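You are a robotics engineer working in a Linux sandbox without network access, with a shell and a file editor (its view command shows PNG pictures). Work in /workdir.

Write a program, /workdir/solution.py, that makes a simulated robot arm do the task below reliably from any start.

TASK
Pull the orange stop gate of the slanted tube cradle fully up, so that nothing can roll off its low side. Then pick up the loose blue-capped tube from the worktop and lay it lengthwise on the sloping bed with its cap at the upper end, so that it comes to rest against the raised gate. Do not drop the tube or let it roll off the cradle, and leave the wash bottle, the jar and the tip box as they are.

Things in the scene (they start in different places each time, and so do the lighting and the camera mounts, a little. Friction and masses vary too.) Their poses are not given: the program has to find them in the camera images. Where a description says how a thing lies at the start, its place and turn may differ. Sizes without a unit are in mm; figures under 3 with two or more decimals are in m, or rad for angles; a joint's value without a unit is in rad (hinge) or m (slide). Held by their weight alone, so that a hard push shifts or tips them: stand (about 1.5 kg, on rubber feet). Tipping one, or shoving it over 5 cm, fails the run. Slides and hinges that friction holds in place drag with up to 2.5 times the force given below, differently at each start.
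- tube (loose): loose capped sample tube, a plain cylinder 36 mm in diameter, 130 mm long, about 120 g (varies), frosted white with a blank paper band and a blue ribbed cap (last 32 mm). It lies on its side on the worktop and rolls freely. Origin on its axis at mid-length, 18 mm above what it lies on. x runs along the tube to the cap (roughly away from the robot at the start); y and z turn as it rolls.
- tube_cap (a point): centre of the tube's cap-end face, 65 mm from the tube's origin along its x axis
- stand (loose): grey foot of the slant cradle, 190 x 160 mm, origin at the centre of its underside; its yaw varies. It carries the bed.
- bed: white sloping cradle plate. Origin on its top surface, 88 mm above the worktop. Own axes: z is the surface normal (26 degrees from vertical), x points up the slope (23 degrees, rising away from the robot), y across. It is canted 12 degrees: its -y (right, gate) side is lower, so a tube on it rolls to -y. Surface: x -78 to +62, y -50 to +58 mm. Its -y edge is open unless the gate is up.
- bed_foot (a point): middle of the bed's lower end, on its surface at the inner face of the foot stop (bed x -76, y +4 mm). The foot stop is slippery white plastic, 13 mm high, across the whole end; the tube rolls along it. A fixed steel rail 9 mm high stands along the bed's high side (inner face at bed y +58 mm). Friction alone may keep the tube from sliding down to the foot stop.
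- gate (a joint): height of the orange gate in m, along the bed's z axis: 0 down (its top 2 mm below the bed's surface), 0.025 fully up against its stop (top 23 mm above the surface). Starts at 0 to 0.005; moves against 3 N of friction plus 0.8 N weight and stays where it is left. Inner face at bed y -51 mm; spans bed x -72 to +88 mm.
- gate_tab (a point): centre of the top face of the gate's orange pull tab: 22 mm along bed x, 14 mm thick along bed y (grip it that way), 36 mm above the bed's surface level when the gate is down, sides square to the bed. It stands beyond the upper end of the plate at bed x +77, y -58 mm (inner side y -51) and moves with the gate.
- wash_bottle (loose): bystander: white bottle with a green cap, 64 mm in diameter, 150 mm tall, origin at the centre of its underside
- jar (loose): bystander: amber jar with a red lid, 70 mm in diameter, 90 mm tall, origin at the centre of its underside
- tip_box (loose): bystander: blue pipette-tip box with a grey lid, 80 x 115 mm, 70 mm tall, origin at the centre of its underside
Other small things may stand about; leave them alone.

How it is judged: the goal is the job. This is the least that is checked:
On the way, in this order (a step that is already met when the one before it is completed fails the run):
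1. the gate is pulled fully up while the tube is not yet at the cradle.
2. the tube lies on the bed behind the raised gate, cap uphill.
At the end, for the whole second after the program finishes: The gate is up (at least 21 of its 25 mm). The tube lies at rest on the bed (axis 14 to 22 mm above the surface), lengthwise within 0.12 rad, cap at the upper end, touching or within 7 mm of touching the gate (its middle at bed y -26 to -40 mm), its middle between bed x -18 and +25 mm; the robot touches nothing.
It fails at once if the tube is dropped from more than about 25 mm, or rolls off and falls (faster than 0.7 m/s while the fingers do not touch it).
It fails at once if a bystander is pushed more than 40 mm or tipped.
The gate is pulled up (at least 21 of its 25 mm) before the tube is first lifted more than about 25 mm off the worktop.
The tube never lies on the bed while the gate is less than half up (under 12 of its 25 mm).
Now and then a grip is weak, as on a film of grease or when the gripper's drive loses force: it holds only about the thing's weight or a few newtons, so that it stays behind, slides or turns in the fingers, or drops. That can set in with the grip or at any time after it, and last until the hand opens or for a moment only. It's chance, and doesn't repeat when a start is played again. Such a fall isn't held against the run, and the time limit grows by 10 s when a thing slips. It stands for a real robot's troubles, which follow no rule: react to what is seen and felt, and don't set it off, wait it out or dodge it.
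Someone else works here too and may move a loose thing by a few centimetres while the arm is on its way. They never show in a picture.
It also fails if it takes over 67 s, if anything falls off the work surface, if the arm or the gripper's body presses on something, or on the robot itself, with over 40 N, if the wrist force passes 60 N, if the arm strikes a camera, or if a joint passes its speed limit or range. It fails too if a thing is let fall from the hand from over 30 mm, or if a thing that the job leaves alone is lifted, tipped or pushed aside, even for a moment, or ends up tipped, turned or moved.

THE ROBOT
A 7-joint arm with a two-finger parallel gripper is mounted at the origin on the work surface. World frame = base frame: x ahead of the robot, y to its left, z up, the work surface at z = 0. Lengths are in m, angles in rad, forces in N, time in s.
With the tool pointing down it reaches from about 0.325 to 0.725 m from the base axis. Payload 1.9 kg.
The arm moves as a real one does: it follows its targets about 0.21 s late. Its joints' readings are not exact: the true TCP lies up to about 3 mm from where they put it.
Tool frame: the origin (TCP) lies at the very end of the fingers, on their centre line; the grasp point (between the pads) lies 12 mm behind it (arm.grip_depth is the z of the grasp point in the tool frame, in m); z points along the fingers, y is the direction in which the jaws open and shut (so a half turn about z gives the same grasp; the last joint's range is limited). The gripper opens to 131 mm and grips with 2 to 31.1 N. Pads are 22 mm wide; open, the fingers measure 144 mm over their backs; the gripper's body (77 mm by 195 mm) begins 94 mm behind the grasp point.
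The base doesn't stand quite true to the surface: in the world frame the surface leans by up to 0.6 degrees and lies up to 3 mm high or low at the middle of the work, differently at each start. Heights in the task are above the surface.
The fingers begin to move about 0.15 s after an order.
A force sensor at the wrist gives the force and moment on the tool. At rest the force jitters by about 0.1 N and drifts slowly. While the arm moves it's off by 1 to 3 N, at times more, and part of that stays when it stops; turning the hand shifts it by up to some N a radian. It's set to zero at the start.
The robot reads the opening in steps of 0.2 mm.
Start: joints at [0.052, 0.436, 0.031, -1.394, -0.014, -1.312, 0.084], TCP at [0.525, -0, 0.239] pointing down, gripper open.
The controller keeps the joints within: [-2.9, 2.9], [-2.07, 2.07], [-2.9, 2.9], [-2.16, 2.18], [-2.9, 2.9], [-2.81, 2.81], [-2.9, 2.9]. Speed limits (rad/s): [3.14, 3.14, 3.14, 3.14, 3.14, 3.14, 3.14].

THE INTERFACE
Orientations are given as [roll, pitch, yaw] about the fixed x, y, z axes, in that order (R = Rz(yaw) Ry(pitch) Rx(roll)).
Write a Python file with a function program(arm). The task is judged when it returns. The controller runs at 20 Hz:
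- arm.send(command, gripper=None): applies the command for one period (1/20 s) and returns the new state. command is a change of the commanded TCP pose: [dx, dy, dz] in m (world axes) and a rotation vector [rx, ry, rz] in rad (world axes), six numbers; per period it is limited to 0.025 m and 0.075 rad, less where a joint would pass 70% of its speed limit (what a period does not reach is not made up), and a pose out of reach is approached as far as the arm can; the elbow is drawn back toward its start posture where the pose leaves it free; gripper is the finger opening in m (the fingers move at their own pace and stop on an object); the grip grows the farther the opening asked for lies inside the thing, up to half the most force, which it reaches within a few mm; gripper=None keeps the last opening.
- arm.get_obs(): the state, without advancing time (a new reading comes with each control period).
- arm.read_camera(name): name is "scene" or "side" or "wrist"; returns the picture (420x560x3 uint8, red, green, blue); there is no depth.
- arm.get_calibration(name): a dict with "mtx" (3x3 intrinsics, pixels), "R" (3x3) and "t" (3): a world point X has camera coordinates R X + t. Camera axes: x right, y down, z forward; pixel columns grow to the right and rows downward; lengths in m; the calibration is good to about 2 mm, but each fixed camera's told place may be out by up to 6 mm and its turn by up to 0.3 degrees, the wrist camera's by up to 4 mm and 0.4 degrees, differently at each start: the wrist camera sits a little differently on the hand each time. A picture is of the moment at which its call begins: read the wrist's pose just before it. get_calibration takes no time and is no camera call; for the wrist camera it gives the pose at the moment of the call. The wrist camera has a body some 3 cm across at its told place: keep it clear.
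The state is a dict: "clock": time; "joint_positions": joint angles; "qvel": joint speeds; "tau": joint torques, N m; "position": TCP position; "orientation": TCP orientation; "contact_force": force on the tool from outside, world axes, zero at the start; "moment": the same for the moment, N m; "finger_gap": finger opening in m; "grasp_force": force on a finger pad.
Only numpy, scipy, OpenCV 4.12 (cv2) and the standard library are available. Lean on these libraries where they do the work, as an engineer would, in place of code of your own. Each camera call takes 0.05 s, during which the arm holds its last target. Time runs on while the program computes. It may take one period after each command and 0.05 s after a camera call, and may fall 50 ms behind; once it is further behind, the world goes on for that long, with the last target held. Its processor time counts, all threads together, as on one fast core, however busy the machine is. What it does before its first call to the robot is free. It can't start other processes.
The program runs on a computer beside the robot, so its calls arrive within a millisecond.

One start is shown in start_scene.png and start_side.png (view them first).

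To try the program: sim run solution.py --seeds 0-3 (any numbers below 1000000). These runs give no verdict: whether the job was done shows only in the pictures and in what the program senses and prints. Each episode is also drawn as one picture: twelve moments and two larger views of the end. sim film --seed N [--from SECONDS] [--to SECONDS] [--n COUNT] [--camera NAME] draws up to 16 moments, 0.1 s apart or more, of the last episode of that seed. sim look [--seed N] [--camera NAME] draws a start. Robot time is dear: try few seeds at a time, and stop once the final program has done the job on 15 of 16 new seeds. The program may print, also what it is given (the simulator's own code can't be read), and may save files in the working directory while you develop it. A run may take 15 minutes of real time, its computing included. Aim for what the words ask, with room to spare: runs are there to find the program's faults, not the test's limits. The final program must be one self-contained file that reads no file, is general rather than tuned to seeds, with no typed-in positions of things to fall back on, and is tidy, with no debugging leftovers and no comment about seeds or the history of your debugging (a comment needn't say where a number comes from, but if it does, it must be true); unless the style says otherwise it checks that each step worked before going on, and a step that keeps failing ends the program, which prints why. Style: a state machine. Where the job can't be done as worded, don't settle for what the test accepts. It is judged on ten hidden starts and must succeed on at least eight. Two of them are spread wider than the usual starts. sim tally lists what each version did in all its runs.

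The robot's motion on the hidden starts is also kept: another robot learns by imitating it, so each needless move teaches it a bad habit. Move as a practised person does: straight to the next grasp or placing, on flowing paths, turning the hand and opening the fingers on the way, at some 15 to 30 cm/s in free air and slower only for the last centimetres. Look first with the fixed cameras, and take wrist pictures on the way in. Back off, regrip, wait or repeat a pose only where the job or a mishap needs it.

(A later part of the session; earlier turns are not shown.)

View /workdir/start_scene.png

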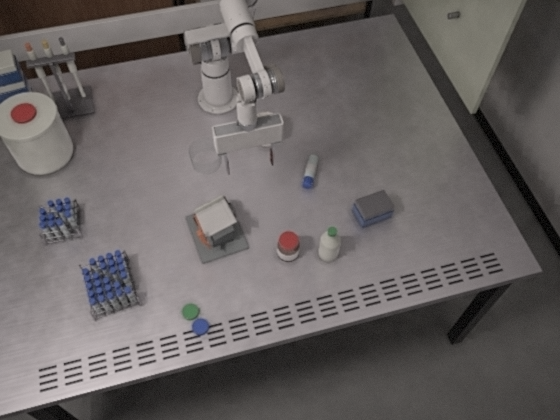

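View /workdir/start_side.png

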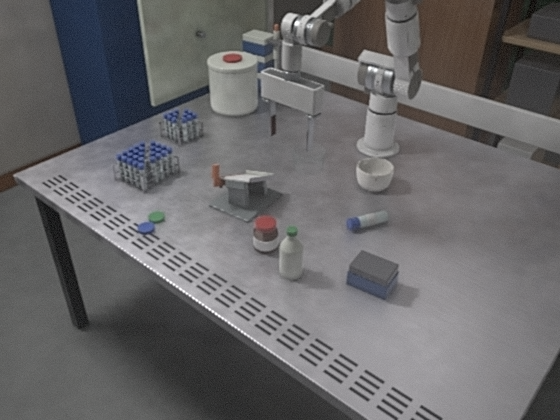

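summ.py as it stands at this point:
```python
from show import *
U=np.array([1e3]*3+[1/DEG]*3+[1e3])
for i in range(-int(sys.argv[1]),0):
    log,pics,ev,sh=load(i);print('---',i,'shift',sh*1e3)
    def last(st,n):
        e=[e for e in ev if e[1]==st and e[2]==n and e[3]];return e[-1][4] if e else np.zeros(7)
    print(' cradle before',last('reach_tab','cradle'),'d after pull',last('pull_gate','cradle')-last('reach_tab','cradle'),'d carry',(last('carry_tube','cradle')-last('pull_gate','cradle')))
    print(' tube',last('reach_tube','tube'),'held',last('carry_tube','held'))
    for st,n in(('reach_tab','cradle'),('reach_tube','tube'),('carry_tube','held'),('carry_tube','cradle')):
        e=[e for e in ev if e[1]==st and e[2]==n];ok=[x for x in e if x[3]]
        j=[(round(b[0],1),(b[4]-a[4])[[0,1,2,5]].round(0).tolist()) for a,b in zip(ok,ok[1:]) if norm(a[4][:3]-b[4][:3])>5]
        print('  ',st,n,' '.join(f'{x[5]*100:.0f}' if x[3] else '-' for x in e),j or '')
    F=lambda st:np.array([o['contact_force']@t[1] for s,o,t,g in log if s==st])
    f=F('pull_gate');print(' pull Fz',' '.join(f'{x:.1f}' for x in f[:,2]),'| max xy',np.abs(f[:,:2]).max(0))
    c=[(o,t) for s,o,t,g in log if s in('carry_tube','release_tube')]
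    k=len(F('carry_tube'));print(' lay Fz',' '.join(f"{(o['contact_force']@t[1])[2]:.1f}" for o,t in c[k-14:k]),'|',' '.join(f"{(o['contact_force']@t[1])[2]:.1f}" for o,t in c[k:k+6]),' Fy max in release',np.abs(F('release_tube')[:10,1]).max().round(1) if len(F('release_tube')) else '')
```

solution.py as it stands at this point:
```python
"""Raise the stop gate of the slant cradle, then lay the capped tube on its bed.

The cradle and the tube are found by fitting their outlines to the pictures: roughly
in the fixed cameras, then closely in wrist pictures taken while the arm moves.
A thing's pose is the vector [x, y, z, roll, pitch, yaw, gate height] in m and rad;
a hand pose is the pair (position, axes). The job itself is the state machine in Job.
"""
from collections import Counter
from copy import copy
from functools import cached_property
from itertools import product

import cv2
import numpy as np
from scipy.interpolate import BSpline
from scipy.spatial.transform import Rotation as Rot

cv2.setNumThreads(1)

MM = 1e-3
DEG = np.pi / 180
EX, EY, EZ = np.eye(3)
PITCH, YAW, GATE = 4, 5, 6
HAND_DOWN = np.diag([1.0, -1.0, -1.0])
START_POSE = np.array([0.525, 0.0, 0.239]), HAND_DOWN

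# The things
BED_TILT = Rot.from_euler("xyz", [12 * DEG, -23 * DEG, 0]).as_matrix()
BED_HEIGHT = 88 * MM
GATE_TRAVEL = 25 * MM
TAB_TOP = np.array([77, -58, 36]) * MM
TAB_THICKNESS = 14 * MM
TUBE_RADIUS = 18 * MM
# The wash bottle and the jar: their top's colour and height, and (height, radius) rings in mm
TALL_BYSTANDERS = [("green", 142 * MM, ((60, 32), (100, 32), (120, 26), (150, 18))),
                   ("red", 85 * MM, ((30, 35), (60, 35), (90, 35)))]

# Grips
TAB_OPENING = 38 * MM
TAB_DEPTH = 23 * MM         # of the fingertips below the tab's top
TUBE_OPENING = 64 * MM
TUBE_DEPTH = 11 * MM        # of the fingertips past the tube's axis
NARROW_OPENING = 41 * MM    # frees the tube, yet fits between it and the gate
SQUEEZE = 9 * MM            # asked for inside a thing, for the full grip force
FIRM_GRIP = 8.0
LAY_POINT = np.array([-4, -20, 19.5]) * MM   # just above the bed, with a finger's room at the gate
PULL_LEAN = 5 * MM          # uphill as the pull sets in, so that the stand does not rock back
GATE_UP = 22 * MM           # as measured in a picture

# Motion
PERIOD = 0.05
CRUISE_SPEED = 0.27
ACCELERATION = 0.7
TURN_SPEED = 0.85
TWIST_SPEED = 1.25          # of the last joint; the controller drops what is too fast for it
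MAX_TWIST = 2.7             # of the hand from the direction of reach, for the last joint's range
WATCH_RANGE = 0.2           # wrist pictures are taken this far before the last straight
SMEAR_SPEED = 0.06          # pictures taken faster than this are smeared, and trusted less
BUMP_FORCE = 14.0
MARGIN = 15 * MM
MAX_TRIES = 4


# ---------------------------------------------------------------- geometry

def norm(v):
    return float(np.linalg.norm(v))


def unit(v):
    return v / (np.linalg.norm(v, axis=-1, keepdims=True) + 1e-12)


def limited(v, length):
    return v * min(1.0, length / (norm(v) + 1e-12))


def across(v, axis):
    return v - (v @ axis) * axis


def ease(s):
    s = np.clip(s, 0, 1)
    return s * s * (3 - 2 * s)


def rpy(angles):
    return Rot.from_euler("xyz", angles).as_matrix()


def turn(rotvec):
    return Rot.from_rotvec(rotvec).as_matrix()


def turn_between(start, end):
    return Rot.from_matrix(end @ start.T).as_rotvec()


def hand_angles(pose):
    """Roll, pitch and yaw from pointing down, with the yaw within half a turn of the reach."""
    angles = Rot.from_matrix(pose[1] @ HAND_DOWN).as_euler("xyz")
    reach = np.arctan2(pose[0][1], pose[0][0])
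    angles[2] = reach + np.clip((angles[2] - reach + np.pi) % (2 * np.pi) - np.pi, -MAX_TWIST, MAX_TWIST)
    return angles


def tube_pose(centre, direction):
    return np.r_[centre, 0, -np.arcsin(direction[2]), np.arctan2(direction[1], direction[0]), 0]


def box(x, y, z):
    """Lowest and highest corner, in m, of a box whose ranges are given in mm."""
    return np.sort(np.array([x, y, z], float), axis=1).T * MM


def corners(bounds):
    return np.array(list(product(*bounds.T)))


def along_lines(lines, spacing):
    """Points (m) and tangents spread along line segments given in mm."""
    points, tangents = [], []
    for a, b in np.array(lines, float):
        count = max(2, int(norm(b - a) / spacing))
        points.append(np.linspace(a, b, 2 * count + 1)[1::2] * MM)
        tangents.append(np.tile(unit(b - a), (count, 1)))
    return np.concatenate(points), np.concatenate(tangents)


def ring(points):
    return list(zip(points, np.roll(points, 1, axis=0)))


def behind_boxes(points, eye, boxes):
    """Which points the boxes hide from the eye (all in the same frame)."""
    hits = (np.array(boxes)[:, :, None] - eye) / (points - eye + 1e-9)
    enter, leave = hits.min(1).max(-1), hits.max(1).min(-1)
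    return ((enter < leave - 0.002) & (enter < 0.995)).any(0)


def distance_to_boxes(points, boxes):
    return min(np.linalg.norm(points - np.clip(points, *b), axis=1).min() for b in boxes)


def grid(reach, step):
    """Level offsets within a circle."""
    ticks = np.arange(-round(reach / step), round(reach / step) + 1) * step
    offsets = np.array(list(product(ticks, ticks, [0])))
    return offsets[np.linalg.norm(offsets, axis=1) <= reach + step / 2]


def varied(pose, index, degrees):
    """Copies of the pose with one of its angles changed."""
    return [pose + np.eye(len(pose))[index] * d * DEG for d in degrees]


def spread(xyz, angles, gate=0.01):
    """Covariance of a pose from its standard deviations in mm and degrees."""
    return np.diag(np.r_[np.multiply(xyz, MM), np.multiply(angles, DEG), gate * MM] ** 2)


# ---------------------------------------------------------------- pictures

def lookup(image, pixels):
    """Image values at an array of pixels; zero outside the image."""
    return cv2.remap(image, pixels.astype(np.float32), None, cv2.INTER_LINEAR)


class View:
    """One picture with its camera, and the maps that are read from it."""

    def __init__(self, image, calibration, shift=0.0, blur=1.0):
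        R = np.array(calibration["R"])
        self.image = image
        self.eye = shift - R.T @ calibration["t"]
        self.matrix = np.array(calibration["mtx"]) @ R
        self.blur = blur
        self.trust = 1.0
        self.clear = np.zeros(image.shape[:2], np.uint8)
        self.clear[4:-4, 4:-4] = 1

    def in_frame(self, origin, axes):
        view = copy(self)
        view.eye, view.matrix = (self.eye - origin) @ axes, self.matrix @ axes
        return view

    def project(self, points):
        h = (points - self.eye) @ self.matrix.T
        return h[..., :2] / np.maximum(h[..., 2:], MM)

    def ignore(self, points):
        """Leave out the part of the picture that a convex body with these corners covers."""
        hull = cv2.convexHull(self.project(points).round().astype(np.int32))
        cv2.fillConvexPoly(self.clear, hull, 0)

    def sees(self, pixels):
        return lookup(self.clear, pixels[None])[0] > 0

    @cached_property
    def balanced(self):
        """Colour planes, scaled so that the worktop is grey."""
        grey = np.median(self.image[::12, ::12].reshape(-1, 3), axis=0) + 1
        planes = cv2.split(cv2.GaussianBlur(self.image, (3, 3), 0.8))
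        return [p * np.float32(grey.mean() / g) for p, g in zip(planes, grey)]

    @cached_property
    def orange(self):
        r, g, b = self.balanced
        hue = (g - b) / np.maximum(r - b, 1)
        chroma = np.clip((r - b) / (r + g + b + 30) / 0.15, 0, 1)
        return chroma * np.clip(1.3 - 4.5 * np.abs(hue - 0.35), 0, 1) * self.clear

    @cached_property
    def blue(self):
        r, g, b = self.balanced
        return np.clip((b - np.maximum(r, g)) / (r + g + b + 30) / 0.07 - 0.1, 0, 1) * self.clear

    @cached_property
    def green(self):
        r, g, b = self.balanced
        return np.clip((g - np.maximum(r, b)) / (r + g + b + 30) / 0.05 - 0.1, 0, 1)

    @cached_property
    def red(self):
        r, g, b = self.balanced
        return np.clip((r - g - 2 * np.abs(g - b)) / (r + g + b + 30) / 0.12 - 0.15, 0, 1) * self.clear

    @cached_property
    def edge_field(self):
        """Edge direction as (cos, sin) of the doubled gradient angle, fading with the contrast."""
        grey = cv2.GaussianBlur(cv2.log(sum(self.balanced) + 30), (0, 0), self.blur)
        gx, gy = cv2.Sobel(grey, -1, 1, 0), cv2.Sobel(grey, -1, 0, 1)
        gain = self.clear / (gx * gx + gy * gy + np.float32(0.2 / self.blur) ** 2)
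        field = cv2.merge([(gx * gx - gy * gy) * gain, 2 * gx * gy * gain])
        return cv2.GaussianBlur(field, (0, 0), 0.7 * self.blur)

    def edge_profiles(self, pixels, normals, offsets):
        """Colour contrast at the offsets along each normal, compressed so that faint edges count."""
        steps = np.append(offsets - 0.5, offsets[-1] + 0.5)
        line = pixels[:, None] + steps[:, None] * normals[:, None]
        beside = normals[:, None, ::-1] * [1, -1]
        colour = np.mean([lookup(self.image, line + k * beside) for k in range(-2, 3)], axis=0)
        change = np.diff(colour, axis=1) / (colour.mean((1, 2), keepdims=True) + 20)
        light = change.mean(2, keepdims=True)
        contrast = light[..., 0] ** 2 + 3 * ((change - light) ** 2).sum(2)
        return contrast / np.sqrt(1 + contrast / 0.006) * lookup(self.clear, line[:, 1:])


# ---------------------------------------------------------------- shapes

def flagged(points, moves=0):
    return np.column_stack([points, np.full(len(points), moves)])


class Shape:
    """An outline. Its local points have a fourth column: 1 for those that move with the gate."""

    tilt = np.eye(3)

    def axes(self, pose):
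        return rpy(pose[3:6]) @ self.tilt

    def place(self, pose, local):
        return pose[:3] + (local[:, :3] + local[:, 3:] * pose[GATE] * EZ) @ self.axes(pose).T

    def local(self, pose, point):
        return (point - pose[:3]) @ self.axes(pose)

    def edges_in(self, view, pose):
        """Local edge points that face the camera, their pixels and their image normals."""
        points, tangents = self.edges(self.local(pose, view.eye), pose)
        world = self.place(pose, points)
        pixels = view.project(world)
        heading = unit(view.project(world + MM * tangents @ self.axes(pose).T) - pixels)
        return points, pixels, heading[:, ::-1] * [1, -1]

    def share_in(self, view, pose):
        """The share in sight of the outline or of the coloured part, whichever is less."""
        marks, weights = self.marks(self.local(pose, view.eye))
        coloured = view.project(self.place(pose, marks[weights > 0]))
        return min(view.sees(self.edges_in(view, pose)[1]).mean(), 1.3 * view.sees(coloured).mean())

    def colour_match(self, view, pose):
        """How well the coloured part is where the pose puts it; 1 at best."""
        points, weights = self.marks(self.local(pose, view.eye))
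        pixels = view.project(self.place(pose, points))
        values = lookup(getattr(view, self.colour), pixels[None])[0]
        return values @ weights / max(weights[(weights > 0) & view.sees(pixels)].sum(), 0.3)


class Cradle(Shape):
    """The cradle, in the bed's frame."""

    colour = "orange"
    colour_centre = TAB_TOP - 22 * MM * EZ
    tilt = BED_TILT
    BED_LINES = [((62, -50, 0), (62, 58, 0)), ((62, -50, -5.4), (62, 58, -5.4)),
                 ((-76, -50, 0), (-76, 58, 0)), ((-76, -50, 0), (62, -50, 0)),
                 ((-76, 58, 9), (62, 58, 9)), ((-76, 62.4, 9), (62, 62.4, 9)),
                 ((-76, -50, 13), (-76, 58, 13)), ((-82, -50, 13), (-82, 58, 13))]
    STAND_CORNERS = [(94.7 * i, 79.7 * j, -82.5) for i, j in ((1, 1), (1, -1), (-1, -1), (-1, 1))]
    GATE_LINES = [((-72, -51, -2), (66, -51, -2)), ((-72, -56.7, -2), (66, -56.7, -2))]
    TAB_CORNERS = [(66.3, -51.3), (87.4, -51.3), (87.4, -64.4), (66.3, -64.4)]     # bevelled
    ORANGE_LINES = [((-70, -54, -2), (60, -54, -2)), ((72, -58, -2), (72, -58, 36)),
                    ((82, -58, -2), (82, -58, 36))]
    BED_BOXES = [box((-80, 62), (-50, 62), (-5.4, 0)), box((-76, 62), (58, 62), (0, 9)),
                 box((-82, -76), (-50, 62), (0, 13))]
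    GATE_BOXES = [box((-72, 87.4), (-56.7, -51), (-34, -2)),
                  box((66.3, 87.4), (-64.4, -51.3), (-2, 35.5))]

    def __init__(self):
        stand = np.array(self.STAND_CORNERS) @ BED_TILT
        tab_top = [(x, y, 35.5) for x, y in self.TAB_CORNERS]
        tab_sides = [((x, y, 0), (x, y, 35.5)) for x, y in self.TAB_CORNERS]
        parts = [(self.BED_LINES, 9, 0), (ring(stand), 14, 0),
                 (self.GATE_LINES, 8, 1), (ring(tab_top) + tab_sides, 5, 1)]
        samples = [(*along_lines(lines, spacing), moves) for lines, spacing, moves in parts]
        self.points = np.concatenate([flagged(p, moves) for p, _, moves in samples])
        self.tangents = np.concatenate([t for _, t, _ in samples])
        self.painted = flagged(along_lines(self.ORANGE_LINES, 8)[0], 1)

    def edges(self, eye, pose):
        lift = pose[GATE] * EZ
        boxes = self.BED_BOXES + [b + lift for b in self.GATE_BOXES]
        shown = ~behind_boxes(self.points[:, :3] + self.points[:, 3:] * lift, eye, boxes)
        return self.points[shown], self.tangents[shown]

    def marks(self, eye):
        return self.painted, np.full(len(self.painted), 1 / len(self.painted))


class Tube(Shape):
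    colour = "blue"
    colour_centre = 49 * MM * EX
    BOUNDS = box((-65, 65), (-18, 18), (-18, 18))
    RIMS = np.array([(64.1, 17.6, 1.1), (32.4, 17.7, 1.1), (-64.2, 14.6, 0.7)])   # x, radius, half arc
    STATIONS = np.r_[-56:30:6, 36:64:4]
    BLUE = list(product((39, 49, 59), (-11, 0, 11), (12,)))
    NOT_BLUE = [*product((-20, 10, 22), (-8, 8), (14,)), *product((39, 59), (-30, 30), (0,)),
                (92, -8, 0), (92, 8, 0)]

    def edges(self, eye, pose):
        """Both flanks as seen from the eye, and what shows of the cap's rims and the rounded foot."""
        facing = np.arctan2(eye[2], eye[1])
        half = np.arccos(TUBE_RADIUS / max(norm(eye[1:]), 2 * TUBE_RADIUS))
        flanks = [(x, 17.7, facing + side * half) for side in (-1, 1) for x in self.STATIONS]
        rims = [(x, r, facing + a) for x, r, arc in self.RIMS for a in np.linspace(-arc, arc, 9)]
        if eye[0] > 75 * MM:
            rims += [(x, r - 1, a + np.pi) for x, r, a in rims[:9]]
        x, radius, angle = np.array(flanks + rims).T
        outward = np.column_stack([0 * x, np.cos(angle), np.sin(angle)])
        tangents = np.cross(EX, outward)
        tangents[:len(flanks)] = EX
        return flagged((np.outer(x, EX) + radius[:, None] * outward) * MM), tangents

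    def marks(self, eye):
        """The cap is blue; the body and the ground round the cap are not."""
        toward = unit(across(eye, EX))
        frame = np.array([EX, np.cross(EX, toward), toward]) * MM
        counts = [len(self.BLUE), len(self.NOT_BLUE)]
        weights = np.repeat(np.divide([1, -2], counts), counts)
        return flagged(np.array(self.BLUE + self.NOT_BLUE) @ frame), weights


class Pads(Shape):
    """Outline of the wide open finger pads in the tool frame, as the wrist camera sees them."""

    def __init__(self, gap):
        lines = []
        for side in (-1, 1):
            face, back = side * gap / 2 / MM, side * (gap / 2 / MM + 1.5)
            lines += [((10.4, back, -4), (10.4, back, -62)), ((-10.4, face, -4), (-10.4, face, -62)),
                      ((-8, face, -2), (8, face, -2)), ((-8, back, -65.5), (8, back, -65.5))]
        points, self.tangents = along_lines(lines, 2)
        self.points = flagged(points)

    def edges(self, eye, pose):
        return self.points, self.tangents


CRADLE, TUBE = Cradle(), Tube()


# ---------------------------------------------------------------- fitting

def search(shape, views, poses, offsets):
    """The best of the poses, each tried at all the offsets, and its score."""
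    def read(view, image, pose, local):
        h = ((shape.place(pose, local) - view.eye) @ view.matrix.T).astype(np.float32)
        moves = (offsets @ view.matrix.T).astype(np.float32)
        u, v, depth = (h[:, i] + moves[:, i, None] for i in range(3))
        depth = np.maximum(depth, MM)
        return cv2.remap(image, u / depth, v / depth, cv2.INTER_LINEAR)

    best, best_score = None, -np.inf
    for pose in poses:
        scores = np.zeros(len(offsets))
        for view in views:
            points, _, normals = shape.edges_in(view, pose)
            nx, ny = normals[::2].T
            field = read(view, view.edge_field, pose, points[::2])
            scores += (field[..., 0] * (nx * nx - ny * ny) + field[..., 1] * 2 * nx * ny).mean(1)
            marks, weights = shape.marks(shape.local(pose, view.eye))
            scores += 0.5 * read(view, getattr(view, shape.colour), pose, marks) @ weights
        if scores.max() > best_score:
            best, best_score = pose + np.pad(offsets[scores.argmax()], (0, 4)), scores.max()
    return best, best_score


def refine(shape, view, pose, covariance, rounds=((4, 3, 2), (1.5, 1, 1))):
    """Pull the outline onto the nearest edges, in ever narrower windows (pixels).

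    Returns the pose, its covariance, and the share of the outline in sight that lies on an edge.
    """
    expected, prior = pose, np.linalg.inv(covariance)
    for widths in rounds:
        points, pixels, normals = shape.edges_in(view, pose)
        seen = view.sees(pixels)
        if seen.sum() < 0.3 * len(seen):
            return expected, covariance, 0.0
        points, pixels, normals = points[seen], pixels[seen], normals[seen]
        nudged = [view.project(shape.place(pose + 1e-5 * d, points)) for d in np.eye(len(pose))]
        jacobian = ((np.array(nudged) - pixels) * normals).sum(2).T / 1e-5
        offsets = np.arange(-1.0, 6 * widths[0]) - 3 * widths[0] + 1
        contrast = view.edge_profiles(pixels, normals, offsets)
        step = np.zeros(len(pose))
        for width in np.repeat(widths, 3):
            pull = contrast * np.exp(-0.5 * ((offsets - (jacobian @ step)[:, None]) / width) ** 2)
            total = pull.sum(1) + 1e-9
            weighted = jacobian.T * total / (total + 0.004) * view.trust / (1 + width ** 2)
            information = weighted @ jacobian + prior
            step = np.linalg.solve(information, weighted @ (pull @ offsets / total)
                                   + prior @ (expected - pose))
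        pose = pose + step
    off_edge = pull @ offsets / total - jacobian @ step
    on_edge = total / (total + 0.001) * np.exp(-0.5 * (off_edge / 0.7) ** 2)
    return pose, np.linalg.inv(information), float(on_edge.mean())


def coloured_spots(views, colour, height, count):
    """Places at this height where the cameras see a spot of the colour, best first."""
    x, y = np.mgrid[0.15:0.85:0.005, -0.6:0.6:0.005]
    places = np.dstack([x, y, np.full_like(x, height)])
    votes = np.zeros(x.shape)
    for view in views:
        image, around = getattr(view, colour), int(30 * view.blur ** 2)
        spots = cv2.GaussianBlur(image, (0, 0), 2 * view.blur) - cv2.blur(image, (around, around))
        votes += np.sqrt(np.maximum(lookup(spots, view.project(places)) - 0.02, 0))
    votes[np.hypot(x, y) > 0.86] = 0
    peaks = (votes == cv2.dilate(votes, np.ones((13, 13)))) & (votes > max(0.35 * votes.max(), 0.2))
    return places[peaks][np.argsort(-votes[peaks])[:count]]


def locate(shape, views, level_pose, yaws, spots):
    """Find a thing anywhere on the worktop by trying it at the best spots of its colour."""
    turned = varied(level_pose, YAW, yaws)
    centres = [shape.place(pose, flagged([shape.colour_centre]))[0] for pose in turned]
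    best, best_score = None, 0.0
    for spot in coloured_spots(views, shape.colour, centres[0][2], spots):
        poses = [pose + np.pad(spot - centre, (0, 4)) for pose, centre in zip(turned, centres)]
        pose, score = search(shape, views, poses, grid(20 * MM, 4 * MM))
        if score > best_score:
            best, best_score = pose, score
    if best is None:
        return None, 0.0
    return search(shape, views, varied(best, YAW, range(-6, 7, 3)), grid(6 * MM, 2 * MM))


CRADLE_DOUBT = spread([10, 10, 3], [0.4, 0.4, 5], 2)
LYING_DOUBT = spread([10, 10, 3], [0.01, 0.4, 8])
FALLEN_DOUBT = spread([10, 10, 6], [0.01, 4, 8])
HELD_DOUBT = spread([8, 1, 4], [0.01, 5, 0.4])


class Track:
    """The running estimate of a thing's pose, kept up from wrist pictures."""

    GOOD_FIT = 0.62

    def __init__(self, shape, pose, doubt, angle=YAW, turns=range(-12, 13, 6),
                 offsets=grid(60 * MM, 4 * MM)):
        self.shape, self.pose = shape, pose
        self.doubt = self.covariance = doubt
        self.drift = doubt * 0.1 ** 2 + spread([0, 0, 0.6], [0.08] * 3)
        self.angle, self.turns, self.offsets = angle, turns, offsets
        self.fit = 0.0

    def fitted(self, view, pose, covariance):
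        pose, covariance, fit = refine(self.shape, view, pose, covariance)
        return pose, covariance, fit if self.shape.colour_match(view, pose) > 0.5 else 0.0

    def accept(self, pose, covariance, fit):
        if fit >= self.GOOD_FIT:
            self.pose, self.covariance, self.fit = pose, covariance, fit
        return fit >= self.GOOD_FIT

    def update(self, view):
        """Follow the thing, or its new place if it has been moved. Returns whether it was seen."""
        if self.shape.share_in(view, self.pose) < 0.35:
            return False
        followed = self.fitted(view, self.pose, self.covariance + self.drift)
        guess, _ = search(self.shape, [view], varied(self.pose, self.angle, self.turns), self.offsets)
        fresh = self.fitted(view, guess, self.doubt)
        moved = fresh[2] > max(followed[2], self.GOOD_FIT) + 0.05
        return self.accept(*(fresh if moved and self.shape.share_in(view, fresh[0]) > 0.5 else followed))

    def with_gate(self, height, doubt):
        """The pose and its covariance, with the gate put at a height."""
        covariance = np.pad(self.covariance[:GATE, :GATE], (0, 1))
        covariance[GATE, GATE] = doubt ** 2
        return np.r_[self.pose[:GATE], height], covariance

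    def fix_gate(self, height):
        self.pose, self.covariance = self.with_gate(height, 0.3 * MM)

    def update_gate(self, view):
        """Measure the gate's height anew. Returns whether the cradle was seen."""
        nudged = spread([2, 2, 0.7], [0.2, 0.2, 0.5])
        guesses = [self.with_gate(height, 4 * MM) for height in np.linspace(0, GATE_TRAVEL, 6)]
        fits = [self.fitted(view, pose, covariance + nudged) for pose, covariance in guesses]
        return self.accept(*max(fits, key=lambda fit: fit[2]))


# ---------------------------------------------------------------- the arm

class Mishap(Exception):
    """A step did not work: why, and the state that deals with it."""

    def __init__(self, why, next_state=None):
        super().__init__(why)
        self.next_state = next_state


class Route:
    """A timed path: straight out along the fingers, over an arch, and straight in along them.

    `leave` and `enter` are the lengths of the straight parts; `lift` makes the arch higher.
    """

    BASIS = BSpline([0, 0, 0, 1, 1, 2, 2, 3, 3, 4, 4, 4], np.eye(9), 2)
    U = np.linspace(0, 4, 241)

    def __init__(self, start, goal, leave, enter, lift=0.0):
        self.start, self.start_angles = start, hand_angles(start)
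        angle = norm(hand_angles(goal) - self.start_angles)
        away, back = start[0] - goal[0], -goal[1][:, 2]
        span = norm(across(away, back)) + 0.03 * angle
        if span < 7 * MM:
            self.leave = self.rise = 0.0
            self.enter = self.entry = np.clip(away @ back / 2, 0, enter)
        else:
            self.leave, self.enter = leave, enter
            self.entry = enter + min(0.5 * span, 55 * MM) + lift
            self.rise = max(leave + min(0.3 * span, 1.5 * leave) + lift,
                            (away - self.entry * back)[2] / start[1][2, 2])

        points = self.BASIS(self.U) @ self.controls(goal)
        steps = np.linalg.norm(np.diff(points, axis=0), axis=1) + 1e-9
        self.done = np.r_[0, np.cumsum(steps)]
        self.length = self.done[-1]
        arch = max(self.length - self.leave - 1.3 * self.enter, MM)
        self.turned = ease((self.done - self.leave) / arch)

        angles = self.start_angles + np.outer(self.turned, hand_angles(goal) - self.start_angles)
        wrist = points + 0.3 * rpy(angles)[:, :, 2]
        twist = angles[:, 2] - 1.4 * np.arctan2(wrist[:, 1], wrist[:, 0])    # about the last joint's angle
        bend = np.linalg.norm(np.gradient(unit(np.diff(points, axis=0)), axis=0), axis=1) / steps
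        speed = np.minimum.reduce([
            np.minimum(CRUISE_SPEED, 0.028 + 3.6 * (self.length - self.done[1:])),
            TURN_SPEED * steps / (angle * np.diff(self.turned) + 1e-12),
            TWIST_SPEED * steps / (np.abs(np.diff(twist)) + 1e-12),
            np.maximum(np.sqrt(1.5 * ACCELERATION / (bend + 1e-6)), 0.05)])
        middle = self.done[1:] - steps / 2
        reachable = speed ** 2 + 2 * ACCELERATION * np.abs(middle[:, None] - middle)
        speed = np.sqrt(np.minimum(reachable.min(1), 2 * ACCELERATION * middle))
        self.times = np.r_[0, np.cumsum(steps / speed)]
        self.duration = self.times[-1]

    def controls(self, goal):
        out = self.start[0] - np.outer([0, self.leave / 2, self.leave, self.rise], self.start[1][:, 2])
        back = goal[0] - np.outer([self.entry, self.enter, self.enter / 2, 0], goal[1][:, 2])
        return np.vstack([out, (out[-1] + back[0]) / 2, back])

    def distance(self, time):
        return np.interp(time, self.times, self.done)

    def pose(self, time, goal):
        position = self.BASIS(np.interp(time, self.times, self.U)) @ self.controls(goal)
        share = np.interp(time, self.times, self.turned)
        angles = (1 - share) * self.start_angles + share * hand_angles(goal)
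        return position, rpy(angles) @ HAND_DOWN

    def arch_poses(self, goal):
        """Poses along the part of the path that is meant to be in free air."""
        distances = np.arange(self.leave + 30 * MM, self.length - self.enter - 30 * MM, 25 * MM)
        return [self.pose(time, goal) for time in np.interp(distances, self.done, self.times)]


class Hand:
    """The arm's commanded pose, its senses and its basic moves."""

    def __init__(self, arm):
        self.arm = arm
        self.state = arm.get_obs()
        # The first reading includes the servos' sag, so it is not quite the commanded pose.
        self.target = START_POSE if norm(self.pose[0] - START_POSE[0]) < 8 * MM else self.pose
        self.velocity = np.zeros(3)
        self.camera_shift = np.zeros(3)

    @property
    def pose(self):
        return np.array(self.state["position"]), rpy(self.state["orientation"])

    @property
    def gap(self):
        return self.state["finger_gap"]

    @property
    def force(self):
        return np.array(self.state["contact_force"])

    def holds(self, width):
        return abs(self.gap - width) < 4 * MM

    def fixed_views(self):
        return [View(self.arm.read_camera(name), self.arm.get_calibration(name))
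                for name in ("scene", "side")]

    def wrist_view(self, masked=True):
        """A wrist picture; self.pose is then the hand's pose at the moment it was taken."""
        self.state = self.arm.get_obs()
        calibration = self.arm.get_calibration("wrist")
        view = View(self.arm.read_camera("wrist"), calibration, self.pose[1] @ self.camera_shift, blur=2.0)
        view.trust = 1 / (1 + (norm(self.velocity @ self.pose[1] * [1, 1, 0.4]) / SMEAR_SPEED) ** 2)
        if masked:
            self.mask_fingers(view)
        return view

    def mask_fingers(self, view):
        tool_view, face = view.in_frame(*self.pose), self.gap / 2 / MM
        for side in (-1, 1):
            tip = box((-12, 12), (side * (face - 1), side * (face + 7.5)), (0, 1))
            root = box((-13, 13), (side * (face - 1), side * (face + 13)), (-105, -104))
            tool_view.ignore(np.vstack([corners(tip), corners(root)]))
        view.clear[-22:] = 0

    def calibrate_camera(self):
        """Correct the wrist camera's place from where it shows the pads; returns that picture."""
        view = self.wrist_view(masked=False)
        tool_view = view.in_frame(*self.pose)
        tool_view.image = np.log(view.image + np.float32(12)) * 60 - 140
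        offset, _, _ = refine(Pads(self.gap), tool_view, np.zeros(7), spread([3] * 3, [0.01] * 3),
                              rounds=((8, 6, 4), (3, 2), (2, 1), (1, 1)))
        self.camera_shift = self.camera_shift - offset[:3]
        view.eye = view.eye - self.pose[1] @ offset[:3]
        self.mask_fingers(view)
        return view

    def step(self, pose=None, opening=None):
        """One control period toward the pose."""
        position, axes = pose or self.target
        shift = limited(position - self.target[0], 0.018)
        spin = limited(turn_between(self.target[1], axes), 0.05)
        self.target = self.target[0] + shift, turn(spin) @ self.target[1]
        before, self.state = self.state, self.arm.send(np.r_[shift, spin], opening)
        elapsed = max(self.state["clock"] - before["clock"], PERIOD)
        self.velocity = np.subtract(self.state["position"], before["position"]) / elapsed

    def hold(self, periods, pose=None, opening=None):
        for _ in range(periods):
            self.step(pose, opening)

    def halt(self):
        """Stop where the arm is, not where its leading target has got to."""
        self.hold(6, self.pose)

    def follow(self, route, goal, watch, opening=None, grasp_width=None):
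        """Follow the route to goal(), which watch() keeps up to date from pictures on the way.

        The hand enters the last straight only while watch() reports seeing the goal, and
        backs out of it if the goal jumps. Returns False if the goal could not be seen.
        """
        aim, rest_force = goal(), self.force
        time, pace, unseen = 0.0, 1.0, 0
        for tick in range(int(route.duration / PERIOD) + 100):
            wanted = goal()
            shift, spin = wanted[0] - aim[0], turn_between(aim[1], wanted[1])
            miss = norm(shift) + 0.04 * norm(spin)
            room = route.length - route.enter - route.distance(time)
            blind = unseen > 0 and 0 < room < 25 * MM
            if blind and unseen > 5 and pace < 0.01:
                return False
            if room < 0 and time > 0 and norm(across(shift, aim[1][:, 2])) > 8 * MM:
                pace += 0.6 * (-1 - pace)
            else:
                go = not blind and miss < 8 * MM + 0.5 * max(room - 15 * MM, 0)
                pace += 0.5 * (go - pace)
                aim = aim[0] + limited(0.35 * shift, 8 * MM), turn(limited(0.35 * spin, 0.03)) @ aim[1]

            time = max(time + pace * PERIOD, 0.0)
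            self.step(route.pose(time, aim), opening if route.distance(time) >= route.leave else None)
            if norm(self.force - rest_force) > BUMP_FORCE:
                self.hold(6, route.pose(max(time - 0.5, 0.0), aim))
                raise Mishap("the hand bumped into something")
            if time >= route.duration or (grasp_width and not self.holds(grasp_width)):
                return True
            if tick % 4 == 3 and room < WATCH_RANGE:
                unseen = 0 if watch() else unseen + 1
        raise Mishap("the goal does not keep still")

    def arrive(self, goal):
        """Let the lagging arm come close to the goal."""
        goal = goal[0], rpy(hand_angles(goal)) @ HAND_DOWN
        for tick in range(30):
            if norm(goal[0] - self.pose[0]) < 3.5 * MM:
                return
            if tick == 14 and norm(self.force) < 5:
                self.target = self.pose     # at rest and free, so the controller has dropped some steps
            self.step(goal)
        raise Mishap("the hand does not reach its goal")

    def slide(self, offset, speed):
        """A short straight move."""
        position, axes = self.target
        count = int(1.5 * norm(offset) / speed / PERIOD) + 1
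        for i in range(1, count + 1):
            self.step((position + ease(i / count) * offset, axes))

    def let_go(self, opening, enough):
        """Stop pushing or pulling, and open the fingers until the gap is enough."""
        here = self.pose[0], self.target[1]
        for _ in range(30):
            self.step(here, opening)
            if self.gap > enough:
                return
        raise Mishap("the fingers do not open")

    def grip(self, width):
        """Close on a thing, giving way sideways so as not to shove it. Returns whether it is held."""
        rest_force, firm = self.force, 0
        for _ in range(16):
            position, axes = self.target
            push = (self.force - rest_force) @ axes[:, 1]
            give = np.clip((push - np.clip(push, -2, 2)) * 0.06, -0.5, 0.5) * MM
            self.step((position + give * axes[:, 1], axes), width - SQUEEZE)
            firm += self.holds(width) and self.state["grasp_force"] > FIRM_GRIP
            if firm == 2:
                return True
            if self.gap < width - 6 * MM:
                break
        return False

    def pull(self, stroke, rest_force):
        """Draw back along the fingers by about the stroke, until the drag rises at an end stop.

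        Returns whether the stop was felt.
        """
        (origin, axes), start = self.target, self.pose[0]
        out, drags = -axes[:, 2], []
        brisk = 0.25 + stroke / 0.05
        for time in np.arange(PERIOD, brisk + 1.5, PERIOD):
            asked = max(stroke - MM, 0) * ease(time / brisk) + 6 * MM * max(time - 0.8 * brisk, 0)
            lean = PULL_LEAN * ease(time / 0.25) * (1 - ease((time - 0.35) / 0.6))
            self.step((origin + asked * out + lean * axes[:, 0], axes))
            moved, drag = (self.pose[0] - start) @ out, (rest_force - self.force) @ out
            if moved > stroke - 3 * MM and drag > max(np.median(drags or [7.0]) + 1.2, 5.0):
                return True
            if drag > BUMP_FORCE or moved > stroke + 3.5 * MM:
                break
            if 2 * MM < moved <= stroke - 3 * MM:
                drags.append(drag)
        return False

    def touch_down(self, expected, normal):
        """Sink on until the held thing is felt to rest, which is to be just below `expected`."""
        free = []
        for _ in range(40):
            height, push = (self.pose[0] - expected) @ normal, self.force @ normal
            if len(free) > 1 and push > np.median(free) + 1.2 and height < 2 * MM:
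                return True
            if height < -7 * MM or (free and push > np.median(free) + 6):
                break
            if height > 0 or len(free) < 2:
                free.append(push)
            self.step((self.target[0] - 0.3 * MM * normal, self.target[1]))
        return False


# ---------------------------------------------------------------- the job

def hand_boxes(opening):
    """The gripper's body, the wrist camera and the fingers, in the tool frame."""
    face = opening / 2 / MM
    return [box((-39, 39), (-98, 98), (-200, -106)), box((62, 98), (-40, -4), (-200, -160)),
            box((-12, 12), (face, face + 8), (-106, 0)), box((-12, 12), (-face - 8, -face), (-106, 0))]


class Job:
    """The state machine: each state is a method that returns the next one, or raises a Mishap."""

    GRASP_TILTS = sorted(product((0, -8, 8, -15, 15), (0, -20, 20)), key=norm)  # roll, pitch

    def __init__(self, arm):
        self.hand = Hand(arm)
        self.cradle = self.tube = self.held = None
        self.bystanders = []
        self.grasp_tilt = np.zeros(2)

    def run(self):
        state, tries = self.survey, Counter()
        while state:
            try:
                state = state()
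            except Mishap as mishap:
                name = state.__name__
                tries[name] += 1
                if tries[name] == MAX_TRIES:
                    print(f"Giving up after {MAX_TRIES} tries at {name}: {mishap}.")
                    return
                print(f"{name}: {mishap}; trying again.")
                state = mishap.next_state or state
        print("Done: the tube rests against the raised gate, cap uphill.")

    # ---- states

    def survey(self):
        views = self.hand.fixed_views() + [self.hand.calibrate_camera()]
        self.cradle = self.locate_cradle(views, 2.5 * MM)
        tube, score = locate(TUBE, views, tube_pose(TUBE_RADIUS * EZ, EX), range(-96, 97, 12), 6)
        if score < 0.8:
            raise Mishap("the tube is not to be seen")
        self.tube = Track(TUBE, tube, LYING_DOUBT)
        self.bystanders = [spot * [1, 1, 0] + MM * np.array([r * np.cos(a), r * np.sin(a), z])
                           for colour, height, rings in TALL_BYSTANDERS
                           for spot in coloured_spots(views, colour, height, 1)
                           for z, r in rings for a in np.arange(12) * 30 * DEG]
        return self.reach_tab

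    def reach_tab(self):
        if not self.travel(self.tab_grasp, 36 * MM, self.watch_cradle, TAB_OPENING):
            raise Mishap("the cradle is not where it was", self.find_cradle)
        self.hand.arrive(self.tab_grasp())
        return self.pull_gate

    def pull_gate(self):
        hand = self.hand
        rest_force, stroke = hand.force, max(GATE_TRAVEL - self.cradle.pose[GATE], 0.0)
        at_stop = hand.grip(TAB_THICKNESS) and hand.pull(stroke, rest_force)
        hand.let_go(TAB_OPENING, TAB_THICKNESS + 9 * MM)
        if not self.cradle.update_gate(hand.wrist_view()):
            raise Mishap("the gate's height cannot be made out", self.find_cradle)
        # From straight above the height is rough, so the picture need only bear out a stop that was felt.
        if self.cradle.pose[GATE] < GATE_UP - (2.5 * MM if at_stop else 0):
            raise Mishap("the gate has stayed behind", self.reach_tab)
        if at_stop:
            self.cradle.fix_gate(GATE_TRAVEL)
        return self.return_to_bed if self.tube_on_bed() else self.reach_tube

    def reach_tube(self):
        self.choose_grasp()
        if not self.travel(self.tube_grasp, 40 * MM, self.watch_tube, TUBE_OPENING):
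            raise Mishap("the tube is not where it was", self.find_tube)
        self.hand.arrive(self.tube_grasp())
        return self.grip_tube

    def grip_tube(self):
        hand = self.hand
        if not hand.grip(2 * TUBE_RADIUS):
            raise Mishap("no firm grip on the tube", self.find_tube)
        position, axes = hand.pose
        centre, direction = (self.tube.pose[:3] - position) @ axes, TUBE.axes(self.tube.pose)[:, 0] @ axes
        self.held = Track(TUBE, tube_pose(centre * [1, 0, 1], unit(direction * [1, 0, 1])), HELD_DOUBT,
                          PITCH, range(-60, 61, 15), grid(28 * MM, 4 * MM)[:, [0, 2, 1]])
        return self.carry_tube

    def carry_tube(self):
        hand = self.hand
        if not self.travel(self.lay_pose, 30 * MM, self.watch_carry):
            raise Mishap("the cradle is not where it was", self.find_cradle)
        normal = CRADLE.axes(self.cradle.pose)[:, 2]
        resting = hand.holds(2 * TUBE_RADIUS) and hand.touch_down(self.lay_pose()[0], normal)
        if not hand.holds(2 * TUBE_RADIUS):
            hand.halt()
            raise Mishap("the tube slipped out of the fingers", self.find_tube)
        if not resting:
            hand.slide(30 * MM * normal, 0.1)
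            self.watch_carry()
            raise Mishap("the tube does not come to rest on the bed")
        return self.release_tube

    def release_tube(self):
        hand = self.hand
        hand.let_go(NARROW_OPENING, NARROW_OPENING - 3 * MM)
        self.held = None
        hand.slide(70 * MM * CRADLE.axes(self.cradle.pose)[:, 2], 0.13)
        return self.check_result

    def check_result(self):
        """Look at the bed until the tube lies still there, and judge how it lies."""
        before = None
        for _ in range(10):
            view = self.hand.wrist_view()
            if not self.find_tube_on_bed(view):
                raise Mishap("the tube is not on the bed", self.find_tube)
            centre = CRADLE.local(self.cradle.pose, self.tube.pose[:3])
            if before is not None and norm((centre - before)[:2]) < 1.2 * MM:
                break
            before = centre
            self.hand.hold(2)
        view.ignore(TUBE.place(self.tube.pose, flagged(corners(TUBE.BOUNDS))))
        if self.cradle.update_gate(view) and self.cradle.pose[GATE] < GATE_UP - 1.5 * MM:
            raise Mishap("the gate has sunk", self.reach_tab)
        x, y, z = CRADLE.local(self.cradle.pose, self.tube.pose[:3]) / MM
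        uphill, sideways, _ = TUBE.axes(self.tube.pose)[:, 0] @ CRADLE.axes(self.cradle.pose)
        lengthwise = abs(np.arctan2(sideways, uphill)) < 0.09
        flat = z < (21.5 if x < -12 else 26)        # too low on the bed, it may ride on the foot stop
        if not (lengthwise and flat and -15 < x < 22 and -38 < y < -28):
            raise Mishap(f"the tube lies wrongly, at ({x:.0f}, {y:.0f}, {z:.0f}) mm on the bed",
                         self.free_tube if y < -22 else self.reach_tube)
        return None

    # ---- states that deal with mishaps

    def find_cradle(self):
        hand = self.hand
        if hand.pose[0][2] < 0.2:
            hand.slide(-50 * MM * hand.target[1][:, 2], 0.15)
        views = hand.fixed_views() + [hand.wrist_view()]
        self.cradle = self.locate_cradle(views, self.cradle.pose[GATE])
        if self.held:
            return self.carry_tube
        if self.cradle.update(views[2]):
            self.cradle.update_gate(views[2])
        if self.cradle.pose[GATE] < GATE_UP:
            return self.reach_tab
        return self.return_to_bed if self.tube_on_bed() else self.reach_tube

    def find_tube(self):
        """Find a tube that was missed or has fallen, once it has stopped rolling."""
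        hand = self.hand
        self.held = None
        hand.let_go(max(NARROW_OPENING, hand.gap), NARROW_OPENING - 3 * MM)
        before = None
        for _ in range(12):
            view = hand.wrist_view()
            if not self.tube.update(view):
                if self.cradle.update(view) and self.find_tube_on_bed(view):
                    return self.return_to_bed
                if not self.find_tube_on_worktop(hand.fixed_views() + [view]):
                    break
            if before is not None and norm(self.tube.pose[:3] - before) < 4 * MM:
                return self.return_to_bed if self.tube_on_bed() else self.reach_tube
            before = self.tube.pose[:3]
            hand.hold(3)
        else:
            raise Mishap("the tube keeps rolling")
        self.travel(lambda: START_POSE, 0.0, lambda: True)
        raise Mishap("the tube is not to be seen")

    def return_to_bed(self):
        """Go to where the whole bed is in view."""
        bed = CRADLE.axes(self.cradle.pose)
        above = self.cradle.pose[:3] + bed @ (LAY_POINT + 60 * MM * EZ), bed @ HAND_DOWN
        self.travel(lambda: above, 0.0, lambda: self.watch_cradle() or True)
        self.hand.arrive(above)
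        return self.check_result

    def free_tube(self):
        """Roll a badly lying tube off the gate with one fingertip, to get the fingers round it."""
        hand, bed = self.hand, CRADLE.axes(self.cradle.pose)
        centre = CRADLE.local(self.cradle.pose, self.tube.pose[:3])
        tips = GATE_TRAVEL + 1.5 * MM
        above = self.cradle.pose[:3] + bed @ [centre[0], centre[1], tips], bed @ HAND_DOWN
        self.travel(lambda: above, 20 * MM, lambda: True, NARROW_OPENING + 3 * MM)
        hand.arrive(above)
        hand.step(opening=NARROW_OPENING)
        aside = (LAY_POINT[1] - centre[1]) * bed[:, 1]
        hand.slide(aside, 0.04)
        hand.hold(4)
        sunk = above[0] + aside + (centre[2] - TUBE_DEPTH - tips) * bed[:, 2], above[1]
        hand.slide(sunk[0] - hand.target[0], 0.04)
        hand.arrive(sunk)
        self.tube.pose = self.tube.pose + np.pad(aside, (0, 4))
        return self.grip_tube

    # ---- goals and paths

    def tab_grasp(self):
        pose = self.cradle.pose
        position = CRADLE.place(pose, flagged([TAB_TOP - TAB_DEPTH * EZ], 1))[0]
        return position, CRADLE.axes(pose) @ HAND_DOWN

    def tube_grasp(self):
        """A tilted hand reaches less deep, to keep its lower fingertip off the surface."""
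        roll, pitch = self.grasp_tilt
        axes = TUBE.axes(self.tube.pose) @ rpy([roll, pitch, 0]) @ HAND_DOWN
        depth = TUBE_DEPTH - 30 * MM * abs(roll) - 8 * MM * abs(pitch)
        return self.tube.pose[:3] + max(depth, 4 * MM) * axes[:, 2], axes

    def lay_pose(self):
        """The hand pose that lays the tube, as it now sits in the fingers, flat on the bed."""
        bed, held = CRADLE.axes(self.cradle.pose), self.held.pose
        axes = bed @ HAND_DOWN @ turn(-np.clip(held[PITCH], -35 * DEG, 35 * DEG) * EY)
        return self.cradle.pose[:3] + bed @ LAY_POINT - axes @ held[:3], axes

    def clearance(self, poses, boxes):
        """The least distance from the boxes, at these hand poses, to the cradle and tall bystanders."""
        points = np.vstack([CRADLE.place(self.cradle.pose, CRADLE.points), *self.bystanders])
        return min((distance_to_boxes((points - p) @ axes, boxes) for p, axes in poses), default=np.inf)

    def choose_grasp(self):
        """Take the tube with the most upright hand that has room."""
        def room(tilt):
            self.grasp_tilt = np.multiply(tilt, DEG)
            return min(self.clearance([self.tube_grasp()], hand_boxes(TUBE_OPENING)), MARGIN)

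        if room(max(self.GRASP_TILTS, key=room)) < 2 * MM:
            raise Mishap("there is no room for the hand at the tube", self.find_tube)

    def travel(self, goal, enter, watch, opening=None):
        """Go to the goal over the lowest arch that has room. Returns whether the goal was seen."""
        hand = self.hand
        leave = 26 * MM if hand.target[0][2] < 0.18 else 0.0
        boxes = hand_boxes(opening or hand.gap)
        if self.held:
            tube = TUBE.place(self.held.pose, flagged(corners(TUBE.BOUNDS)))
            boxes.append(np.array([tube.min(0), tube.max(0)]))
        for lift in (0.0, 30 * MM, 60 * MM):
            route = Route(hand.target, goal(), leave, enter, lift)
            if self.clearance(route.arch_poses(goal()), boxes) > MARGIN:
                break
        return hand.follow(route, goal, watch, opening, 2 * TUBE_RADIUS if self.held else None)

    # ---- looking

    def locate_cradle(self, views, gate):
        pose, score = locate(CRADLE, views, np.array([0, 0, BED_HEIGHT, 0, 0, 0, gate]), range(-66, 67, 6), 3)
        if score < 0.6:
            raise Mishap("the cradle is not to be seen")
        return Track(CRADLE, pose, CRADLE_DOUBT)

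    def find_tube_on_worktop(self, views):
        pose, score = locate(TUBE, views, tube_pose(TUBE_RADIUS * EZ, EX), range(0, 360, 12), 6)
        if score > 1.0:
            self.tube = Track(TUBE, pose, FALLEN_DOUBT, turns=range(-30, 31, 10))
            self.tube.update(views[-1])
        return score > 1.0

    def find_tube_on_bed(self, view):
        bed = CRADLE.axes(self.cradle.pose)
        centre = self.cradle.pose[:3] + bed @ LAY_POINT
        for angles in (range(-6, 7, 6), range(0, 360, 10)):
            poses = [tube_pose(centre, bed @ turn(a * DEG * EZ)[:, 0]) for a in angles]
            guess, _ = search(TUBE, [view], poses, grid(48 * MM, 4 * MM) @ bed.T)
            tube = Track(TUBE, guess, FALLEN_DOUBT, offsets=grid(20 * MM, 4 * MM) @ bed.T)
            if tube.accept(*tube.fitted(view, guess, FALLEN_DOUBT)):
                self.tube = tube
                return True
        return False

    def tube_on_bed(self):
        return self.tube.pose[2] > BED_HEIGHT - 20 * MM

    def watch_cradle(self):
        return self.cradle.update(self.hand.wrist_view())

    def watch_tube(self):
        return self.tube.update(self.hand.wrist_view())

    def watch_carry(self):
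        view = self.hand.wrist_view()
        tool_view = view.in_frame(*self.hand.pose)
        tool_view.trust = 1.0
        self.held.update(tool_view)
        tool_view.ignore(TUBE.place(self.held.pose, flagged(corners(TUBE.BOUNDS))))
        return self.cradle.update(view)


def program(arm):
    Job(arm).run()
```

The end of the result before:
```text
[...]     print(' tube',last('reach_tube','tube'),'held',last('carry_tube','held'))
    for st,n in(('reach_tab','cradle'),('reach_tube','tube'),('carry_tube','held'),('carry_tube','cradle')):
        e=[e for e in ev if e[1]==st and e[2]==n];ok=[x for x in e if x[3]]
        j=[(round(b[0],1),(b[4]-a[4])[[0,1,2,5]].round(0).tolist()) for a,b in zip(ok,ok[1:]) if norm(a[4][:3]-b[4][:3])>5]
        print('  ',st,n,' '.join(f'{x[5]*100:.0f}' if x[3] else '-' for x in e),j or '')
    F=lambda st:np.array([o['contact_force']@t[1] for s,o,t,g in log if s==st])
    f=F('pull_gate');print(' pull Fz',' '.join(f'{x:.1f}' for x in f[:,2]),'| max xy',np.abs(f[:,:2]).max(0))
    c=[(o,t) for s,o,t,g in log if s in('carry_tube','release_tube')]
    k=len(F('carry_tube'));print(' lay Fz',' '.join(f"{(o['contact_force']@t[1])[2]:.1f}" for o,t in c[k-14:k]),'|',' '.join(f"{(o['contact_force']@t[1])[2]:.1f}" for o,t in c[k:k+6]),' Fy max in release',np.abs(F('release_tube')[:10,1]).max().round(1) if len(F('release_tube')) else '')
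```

```bash
cd /workdir && sed -i 's/^PULL_LEAN = 5 \* MM /PULL_LEAN = 4 * MM /' solution.py && grep -n PULL_LEAN solution.py && awk 'length>110{print FILENAME": "FNR": "length}' solution.py; python3 - <<'E'
import ast,re,collections
src=open('solution.py').read();t=ast.parse(src)
names=set()
for n in ast.walk(t):
    if isinstance(n,(ast.FunctionDef,ast.ClassDef)): names.add(n.name)
    if isinstance(n,ast.Name) and isinstance(n.ctx,ast.Store): names.add(n.id)
    if isinstance(n,ast.Attribute) and isinstance(n.ctx,ast.Store): names.add(n.attr)
    if isinstance(n,ast.alias): names.add(n.asname or n.name)
loads=collections.Counter()
for n in ast.walk(t):
    if isinstance(n,ast.Name) and isinstance(n.ctx,ast.Load): loads[n.id]+=1
    if isinstance(n,ast.Attribute) and isinstance(n.ctx,ast.Load): loads[n.attr]+=1
print([n for n in names if not loads[n]])
E
grep -n "\.fit\b" solution.py; sim tally | tail -30
```

```bash
cd /workdir && sim run harness.py --seeds 48 | grep -v drawn; python3 summ.py 1
```

```text
47:PULL_LEAN = 4 * MM          # uphill as the pull sets in, so that the stand does not rock back
763:            lean = PULL_LEAN * ease(time / 0.25) * (1 - ease((time - 0.35) / 0.6))
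['_', 'program', 'green', 'blue', 'red', 'orange']
486:        self.fit = 0.0
494:            self.pose, self.covariance, self.fit = pose, covariance, fit
versions 1-3: 14 runs
version 4, harness.py: 4 runs, on seeds 0-3; peak wrist force 11 N, highest fall 0 mm, largest shift of a thing to be left alone 0 mm
version 5, harness.py: 12 runs, on seeds 20-25,30-33; peak wrist force 14 N, highest fall 0 mm, largest shift of a thing to be left alone 0 mm
version 6, f_gate.py: 2 runs, on seeds 40,44; peak wrist force 9 N, highest fall 0 mm, largest shift of a thing to be left alone 0 mm
version 7, f_stay.py: 1 runs, on seeds 41; peak wrist force 11 N, highest fall 0 mm, largest shift of a thing to be left alone 0 mm
version 8, f_mid.py: 1 runs, on seeds 42; peak wrist force 10 N, highest fall 58 mm, largest shift of a thing to be left alone 0 mm
version 9, f_shift.py: 1 runs, on seeds 43; peak wrist force 6 N, highest fall 0 mm, largest shift of a thing to be left alone 0 mm
version 10, f_bed.py: 1 runs, on seeds 46; peak wrist force 10 N, highest fall 5 mm, largest shift of a thing to be left alone 0 mm
version 11, f_turn.py: 1 runs, on seeds 48; peak wrist force 11 N, highest fall 0 mm, largest shift of a thing to be left alone 0 mm
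version 12, f_far.py: 1 runs, on seeds 45; peak wrist force 11 N, highest fall 633 mm, largest shift of a thing to be left alone 0 mm
version 13, f_foot.py: 1 runs, on seeds 47; peak wrist force 11 N, highest fall 10 mm, largest shift of a thing to be left alone 0 mm
version 14, f_late.py: 1 runs, on seeds 47; peak wrist force 11 N, highest fall 0 mm, largest shift of a thing to be left alone 0 mm
version 15, f_pull.py: 2 runs, on seeds 43,47; peak wrist force 10 N, highest fall 0 mm, largest shift of a thing to be left alone 0 mm
The program as it stands hasn't run.
```

```text
seed 48: ran (12.37 s, 0.12 s of it while the program computed)
  peaks (forces smoothed over 0.04 s; joint_speed as a share of its limit): {'wrist_N': 10.28, 'joint_speed': 0.41}; upsets: ['tube was moved 16 mm at 0.8 s']
  printed:
    gate True 24.8 0.88; gate True 25.7 0.85; Done: the tube rests against the raised gate, cap uphill.
    tube on bed [-10.4 -33.2  19.3] angle 0.005 fit 0.93 tilt [0. 0.]
    survey@0.0 reach_tab@0.3 pull_gate@2.1 reach_tube@4.0 grip_tube@6.5 carry_tube@6.9 release_tube@9.8 check_result@10.8 end 11.0
    data/r_1799223518277.pk
1 run
--- -1 shift [-4.8  1.2 -0.8]
 cradle before [533.7 -42.3  85.4  -0.4   0.    7.8   2.7] d after pull [ 0.1 -0.6 -0.1 -0.  -0.1 -0.2 22.1] d carry [-0.7 -0.2  0.2  0.1 -0.1 -0.2  0.3]
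 tube [648.8 119.9  15.3   0.    0.3   0.7   0. ] held [ -0.1   0.2 -10.4  -0.   -0.2   0.2   0. ]
   reach_tab cradle 81 80 81 84 81 83 86 
   reach_tube tube 83 83 87 88 90 86 
   carry_tube held 85 80 83 85 88 86 
   carry_tube cradle - 80 84 87 88 83 
 pull Fz -0.1 -0.1 0.2 -0.1 0.1 -0.3 -0.9 -1.4 -1.7 -1.9 -1.8 -0.7 1.8 4.5 7.5 7.7 7.2 7.6 8.3 8.7 8.4 7.4 7.8 7.9 7.7 7.5 7.4 7.9 8.5 8.5 9.3 9.5 9.4 9.5 1.2 -1.6 | max xy [4.8 2.7]
 lay Fz 0.3 0.8 1.0 2.5 1.6 1.0 1.7 1.6 0.9 0.7 1.1 0.8 0.3 -0.4 | -1.5 -2.2 -2.3 -0.4 -0.3 0.0  Fy max in release 0.7
```

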